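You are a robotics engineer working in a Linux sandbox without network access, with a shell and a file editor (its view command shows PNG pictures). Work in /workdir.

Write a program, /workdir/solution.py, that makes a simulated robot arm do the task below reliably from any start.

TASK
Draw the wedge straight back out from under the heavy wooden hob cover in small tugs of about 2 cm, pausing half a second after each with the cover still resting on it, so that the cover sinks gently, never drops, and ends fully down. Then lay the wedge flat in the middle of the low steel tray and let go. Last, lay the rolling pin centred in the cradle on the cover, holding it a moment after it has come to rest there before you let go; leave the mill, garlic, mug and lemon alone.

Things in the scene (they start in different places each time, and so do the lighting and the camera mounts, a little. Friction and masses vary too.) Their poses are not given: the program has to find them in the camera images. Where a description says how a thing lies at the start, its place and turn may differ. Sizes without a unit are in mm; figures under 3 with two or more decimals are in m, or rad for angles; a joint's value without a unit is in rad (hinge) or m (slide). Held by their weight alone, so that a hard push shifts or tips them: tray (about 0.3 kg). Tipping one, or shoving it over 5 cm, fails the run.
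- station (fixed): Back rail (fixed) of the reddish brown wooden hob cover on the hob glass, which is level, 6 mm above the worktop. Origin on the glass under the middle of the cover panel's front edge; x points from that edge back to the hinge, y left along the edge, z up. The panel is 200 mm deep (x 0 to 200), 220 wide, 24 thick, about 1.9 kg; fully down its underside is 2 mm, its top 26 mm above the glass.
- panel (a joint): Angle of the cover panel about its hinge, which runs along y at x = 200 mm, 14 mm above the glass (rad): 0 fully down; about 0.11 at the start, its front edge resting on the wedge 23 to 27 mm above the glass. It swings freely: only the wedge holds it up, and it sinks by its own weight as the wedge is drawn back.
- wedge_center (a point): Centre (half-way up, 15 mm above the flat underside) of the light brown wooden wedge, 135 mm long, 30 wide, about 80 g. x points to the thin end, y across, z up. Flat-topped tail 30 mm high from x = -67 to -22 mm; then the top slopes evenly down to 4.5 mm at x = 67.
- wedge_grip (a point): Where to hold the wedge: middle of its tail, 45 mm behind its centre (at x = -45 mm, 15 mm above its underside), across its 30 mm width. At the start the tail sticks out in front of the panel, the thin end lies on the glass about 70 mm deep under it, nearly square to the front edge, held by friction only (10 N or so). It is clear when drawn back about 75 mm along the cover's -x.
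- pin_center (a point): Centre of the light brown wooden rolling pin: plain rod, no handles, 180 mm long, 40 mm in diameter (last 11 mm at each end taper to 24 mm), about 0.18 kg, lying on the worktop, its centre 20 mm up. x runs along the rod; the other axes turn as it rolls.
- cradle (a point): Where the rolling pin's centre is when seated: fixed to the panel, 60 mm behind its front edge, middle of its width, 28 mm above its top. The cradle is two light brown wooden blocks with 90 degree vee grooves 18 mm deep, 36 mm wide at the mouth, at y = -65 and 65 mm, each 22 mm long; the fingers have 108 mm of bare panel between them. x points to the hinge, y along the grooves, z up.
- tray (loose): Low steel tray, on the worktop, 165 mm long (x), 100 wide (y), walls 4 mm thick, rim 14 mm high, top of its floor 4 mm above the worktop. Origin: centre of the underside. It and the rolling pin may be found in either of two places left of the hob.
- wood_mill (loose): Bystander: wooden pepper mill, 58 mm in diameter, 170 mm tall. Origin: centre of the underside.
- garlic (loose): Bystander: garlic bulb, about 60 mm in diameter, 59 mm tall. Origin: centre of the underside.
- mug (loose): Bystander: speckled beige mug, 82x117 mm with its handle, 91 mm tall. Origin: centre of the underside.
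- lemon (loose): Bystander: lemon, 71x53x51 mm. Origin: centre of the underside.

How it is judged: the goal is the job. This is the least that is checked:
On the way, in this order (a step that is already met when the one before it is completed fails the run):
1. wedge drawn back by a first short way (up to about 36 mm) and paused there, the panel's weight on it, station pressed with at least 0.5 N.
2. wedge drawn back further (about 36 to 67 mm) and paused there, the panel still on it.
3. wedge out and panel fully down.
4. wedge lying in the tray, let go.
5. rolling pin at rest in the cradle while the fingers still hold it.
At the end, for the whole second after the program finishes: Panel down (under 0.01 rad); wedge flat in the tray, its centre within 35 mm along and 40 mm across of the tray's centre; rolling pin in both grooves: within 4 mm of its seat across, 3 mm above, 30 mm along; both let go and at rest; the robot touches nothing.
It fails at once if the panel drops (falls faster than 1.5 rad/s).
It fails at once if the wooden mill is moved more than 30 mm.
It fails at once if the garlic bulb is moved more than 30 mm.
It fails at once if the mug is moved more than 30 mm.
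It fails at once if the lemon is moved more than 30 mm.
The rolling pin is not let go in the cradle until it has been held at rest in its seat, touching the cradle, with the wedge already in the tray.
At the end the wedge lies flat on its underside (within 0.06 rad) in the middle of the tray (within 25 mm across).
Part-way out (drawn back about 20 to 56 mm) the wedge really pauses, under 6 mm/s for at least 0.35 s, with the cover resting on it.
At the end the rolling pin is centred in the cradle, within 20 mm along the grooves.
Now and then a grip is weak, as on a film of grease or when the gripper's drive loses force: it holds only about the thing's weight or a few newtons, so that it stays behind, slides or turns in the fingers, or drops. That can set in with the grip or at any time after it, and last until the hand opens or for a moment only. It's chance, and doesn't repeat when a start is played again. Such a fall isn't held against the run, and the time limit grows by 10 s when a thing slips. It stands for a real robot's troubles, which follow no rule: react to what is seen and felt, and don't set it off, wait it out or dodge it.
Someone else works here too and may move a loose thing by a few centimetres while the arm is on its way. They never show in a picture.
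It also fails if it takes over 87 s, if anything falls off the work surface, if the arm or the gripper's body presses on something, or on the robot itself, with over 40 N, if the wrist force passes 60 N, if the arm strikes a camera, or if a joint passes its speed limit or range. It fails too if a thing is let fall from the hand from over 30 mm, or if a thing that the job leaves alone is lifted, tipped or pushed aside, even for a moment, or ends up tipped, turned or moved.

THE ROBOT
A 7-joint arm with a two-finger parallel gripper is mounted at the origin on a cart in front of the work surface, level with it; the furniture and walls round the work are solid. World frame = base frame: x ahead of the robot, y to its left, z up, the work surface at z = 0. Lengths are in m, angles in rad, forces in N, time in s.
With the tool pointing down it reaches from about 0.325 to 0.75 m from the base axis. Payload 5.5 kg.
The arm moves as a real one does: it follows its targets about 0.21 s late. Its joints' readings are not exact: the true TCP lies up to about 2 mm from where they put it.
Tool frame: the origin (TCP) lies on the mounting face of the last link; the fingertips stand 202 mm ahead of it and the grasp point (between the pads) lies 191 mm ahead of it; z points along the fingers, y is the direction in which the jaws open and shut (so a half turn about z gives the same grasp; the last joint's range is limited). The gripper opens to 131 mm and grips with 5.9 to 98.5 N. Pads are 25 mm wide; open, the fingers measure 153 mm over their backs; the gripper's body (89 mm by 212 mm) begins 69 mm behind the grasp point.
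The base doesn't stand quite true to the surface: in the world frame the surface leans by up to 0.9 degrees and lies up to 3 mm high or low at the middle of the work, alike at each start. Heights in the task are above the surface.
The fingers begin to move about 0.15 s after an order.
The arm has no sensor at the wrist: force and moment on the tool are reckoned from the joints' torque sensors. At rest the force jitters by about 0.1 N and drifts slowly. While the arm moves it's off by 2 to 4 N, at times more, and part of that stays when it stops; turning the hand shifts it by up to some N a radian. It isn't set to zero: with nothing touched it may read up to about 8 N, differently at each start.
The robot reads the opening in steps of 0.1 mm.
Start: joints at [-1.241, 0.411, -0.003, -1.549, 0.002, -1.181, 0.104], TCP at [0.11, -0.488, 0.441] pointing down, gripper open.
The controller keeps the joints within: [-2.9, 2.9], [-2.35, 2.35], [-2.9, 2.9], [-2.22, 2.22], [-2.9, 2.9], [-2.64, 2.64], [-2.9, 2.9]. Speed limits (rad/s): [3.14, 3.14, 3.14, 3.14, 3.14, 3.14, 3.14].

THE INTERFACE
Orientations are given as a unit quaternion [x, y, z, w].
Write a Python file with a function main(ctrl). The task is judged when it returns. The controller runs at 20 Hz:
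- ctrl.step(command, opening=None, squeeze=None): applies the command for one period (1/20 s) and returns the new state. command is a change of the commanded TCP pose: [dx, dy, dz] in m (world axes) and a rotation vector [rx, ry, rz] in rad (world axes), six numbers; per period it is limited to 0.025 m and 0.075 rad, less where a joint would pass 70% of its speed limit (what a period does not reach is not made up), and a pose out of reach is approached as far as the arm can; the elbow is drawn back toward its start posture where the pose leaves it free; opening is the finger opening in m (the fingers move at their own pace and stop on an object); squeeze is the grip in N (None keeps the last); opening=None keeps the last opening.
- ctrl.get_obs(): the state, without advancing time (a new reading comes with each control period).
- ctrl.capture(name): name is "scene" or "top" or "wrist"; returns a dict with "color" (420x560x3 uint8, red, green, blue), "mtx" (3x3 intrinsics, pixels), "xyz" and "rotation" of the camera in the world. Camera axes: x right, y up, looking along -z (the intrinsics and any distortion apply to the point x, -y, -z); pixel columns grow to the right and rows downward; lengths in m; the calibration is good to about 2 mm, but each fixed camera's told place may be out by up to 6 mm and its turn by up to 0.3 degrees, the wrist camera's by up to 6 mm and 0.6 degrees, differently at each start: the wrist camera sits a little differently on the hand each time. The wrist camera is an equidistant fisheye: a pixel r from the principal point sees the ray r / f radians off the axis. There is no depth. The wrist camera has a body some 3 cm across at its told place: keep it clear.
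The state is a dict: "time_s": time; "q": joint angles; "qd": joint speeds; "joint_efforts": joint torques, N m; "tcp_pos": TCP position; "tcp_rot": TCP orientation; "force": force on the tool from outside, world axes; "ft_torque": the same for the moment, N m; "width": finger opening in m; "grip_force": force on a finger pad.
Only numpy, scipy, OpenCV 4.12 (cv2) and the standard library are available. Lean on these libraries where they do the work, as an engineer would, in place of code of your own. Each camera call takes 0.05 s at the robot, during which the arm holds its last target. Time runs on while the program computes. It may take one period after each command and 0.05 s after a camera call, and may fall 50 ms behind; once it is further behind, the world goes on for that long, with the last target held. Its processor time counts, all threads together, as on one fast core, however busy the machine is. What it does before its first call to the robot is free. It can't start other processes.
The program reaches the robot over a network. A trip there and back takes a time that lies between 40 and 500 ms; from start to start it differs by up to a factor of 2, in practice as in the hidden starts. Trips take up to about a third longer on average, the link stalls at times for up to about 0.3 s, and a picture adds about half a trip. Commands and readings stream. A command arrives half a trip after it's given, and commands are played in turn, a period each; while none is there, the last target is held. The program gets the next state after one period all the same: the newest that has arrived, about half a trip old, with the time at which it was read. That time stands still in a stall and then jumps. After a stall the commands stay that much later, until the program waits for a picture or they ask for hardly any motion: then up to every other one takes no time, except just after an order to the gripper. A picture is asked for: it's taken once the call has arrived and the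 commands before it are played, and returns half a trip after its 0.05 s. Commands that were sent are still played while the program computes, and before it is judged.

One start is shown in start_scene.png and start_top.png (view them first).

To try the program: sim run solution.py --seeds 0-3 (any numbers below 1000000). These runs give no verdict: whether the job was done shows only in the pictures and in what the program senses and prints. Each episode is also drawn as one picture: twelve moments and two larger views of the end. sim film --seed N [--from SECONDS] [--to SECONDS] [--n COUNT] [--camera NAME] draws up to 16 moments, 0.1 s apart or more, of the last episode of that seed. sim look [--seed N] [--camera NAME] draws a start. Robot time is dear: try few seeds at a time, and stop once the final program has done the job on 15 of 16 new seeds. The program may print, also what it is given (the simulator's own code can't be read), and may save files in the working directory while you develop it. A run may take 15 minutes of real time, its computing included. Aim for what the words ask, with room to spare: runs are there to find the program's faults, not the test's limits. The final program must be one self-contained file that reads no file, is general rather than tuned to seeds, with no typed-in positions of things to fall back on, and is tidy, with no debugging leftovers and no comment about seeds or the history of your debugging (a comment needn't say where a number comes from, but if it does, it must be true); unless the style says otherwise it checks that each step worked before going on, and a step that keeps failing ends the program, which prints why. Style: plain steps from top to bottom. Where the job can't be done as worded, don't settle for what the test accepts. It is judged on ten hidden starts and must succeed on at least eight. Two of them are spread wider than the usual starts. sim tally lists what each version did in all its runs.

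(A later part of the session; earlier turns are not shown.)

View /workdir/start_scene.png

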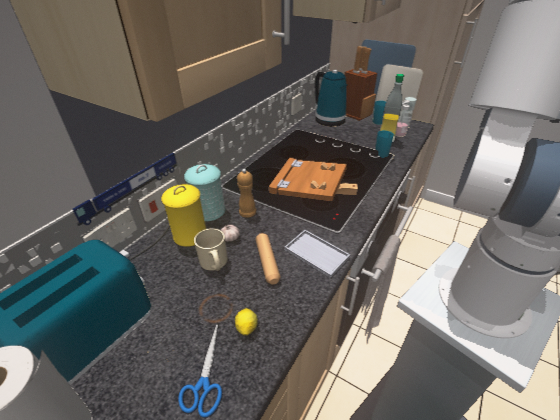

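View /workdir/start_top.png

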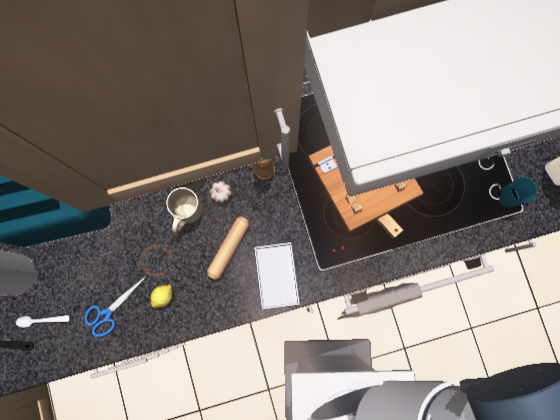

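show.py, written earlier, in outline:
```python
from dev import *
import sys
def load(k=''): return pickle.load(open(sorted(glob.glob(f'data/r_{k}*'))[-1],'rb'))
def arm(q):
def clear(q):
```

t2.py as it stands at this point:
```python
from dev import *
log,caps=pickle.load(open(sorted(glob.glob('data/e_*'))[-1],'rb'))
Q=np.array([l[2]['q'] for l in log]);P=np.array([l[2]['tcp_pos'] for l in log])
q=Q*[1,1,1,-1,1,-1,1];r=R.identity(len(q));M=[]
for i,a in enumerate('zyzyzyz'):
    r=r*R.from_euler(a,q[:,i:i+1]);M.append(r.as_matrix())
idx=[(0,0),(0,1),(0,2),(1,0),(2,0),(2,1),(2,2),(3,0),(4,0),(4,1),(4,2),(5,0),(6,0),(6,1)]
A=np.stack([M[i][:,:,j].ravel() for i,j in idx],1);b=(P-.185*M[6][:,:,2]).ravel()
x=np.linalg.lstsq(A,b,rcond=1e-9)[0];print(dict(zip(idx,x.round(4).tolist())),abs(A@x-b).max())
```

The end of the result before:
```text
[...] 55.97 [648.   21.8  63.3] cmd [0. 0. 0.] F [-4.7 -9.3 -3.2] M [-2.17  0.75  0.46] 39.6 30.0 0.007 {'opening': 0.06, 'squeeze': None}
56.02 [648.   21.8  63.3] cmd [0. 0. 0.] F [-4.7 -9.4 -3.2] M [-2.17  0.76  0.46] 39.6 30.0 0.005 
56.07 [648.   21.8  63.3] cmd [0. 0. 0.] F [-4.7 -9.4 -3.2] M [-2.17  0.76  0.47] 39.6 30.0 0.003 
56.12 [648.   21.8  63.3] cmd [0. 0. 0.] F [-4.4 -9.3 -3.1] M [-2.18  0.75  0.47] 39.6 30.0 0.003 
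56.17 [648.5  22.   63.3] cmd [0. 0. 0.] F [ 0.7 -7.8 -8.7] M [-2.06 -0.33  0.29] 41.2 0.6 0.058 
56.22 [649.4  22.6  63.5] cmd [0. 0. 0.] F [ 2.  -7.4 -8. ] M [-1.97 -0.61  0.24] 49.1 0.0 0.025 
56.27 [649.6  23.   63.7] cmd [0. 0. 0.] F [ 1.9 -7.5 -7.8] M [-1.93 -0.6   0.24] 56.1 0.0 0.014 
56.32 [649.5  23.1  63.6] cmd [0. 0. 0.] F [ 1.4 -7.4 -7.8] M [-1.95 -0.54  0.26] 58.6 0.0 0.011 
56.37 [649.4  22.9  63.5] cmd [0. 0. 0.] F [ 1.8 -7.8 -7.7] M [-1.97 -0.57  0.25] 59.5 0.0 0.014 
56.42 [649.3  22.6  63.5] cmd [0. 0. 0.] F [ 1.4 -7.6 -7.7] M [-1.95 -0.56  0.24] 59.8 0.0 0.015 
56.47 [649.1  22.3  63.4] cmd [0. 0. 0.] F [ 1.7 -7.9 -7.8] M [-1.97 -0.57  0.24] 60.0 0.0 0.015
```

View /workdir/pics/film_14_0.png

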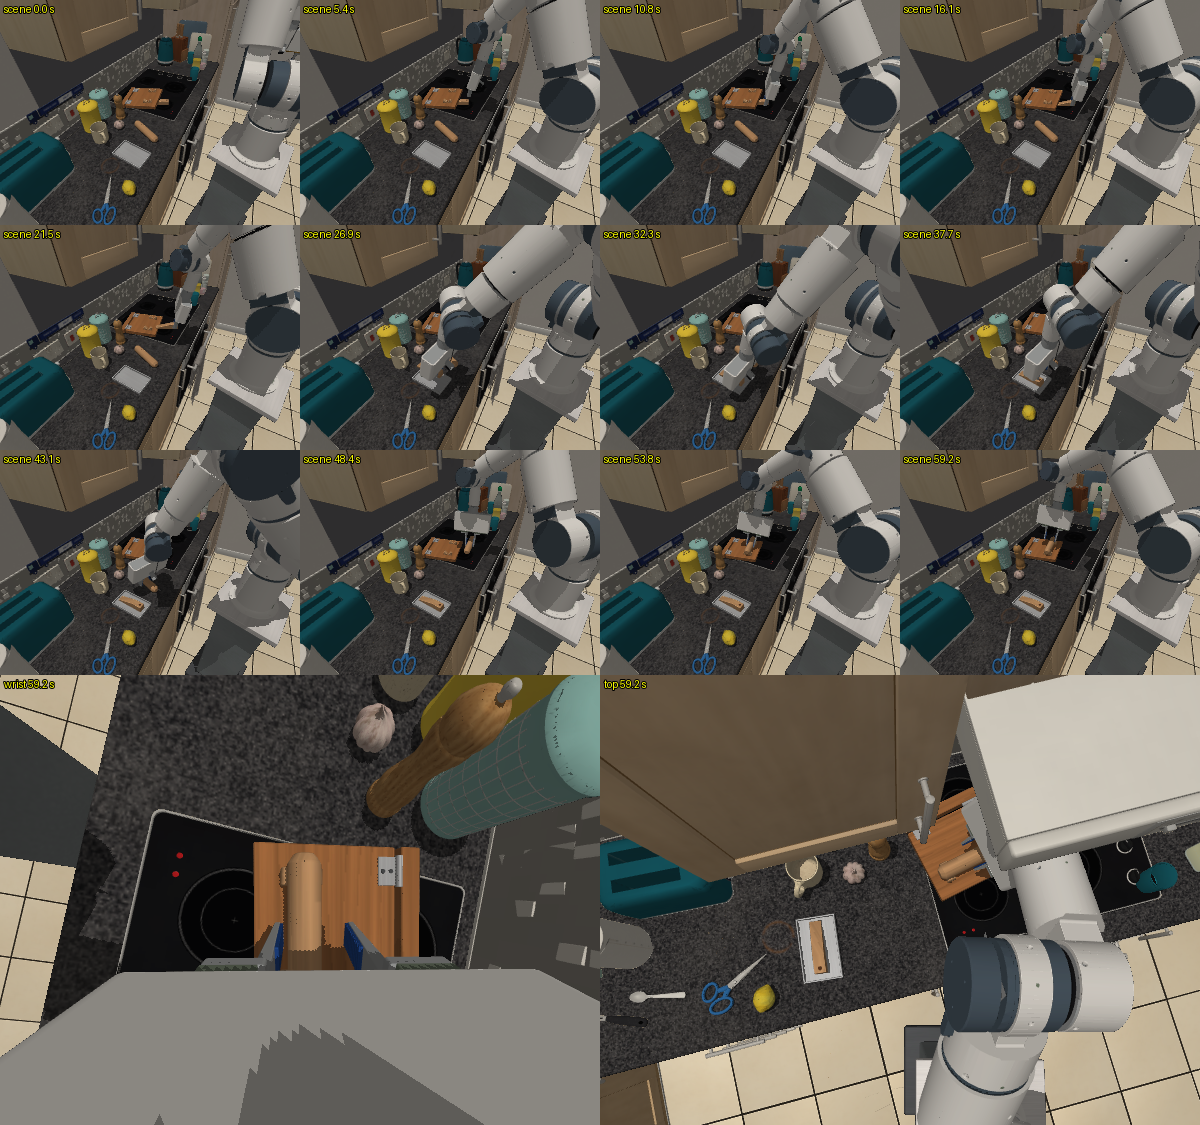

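```bash
cd /workdir; cat > rep.py <<'E'
from show import *
import types
m=types.ModuleType('m');exec(open('p1.py').read()+open('p2.py').read(),m.__dict__);globals().update({k:v for k,v in m.__dict__.items() if not k.startswith('__')})
class C:
    def __init__(s,L): s.L=L;s.i=2
    def get_obs(s): return s.L['steps'][max(s.L['caps'][s.i][3]-1,0)][2]
    def capture(s,n): return s.L['caps'][s.i][2]
def viewer(L):
    c=C(L);r=Robot(c);r.calibrate_wrist_camera()
    def v(i): c.i=i;r.state=c.get_obs();return r.look()
    return v
def sh(n,f,q=0): print(n,(f[:3,3]*1e3).round(1),R.from_matrix(f[:3,:3]).as_euler('ZYX').round(3),round(q,2))
def dots(im,v,P,k,col=(255,0,255)):
    for u in (v.project(P)+.5)*k-.5: cv2.circle(im,tuple(int(round(a)) for a in u),2,col,-1)
    return im
VEE=np.array([(.06+x,y,.026+abs(x)) for x in(-.018,0,.018) for y in(-.076,-.054,.054,.076)])
E
cat > t2.py <<'E'
from rep import *
V=viewer(load());st=pose(.595,-.006,.0051,.473);held=pose(pitch=.26)
ims=[]
v=V(13);ims.append(dots(draw(v,[(panel_shape(0),st)],3),v,apply(st,VEE),3)[:700,500:1450])
for i in(26,27,28,29,30):
    v=V(i);sh(i,relative(st@SEAT,v.hand@held))
    ims.append(dots(draw(v,[(panel_shape(0),st),(PIN,v.hand@held if i<29 else st@SEAT)],3),v,apply(st,VEE),3)[230:930,(730 if i==26 else 550):][:,:950])
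grid(ims,2)
E
python3 t2.py
```

View /workdir/m.png

```text
26 [  4.1 128.9  28.3] [-0.04   0.006 -0.004] 0
27 [ 1.6 -0.5 25.9] [-0.001 -0.    -0.171] 0
28 [0.6 0.1 4.2] [-0.001 -0.    -0.169] 0
29 [ 0.8 -0.6  4.2] [-0.     0.    -0.171] 0
30 [ 0.5  0.5 48.5] [-0.001 -0.001 -0.169] 0
```

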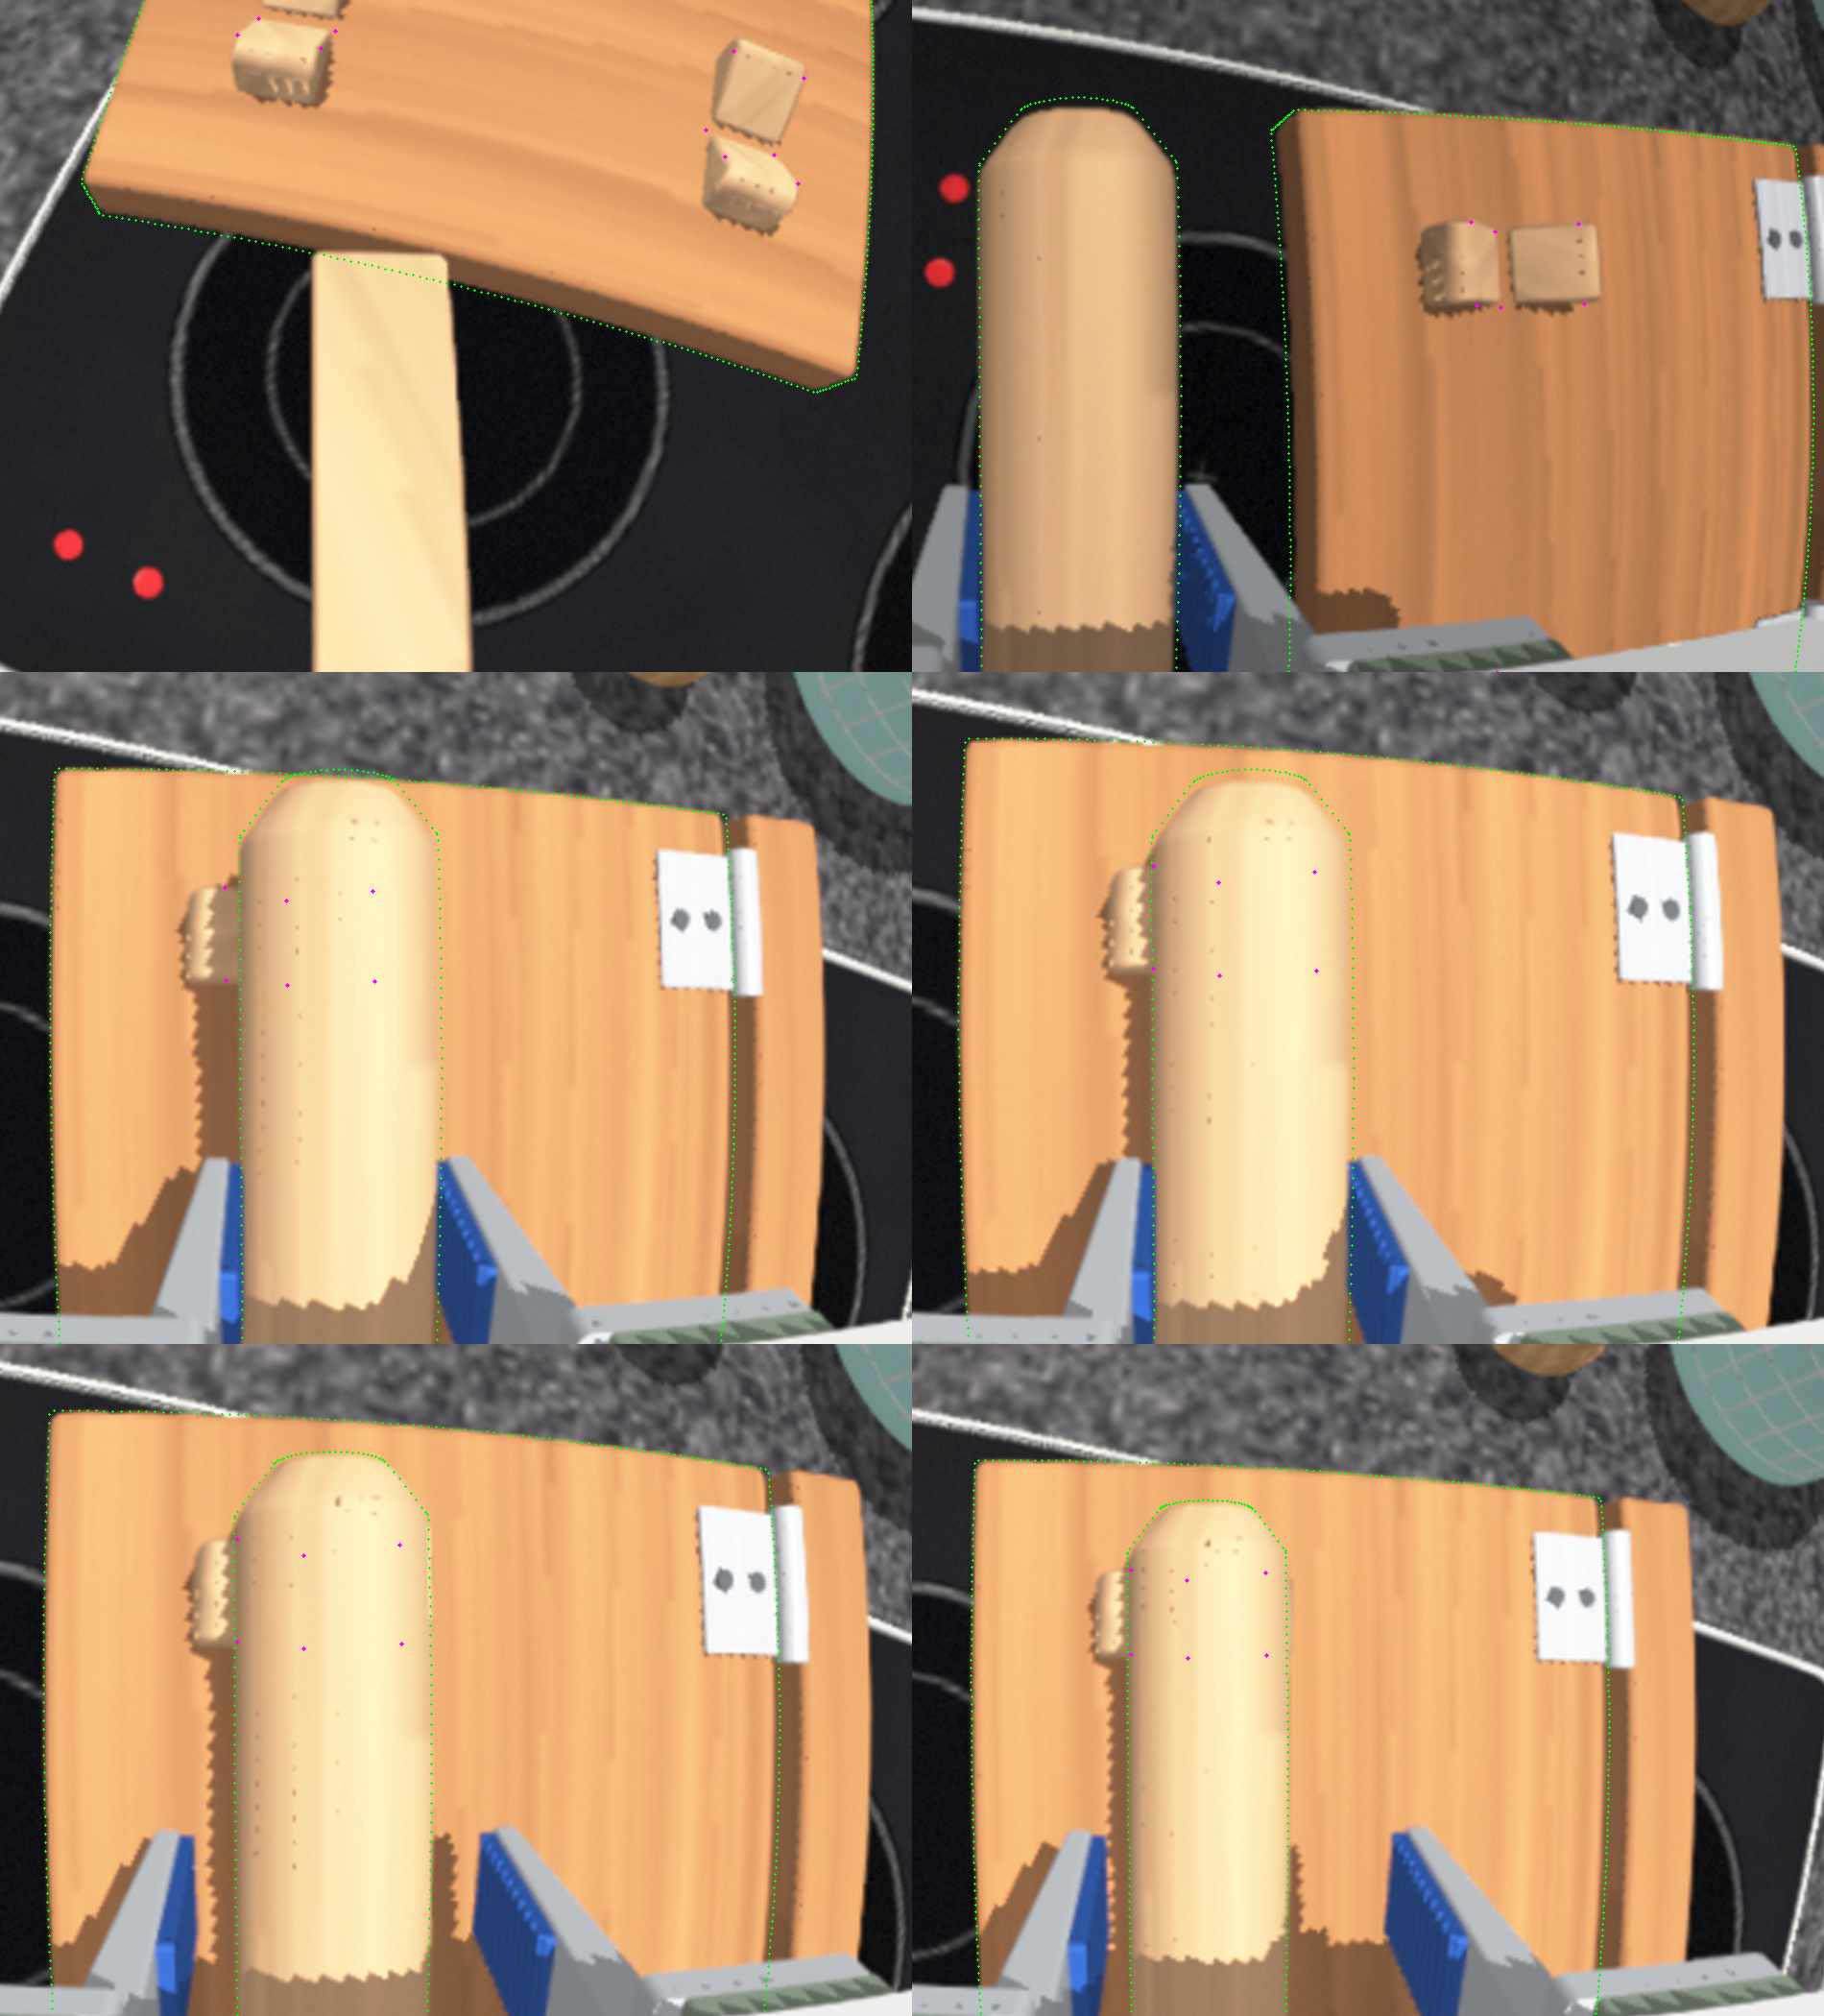

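```bash
cd /workdir; cat > t2.py <<'E'
from rep import *
L=load();V=viewer(L);st=pose(.595,-.006,.0051,.473);held=pose(pitch=.26)
r=Robot(C(L));out=[]
for c,k,o in L['steps'][::10]:
    r.state=o;out.append((distance(r.hand()@WRIST,SHOULDER),o['q'][3],o['q'][2],o['q'][4]))
print(np.array(sorted(out))[:24:2])
pl=np.zeros((800,1024,3),np.uint8)
def add(v,pan,pin):
    for mk,col in((pan,(255,80,0)),(pin,(0,255,0))):
        px=v.rgb[mk>0][::3]
        for p in px: pl[int(np.clip(799-(p[0]-p[1])*7+np.random.rand()*6,0,799)),int(p[0]*4+np.random.rand()*3)]=col
k=np.ones((5,5))
for i in(26,27,30):
    v=V(i);pm=v.mask(PIN,v.hand@held if i<29 else st@SEAT);ok=(v.wood>1)*(1-v.hidden)
    add(v,cv2.erode(v.mask(panel_shape(0),st)*(1-pm)*ok,k),cv2.erode(pm*ok,k))
k=np.ones((3,3))
for s in starts():
    sc,tp=View(s['scene']),View(s['top']);a,w=find_station(sc,tp);pn,_=find_rectangle(tp,tp.wood,(.18,.04),tp.aim(.02),.5,.005)
    for v in(sc,tp): add(v,cv2.erode(v.mask(panel_shape(.07),a)*(v.wood>1),k),cv2.erode(v.mask(PIN,pn)*(v.wood>1),k))
for y in range(0,110,10): cv2.putText(pl,str(y),(0,799-7*y),0,.5,(255,255,255))
for x in range(0,256,25): cv2.putText(pl,'|'+str(x),(4*x,795),0,.5,(255,255,255))
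grid([pl],1)
E
python3 t2.py
```

View /workdir/m.png

```text
[[ 0.3789 -2.0153 -0.2672  0.3972]
 [ 0.3861 -1.9806 -0.3239  0.3971]
 [ 0.4021 -2.002  -0.0579  0.3791]
 [ 0.4302 -1.9517  0.0692  0.3743]
 [ 0.4346 -1.9398  0.0692  0.3648]
 [ 0.4399 -1.8923 -0.3589 -0.0026]
 [ 0.4401 -1.8984 -0.3453 -0.0213]
 [ 0.4404 -1.8876 -0.362   0.0081]
 [ 0.4416 -1.9202  0.0694  0.3538]
 [ 0.4451 -1.8892 -0.3263 -0.0328]
 [ 0.4456 -2.0069  0.159   0.0059]
 [ 0.4514 -1.8955  0.0745  0.3297]]
```

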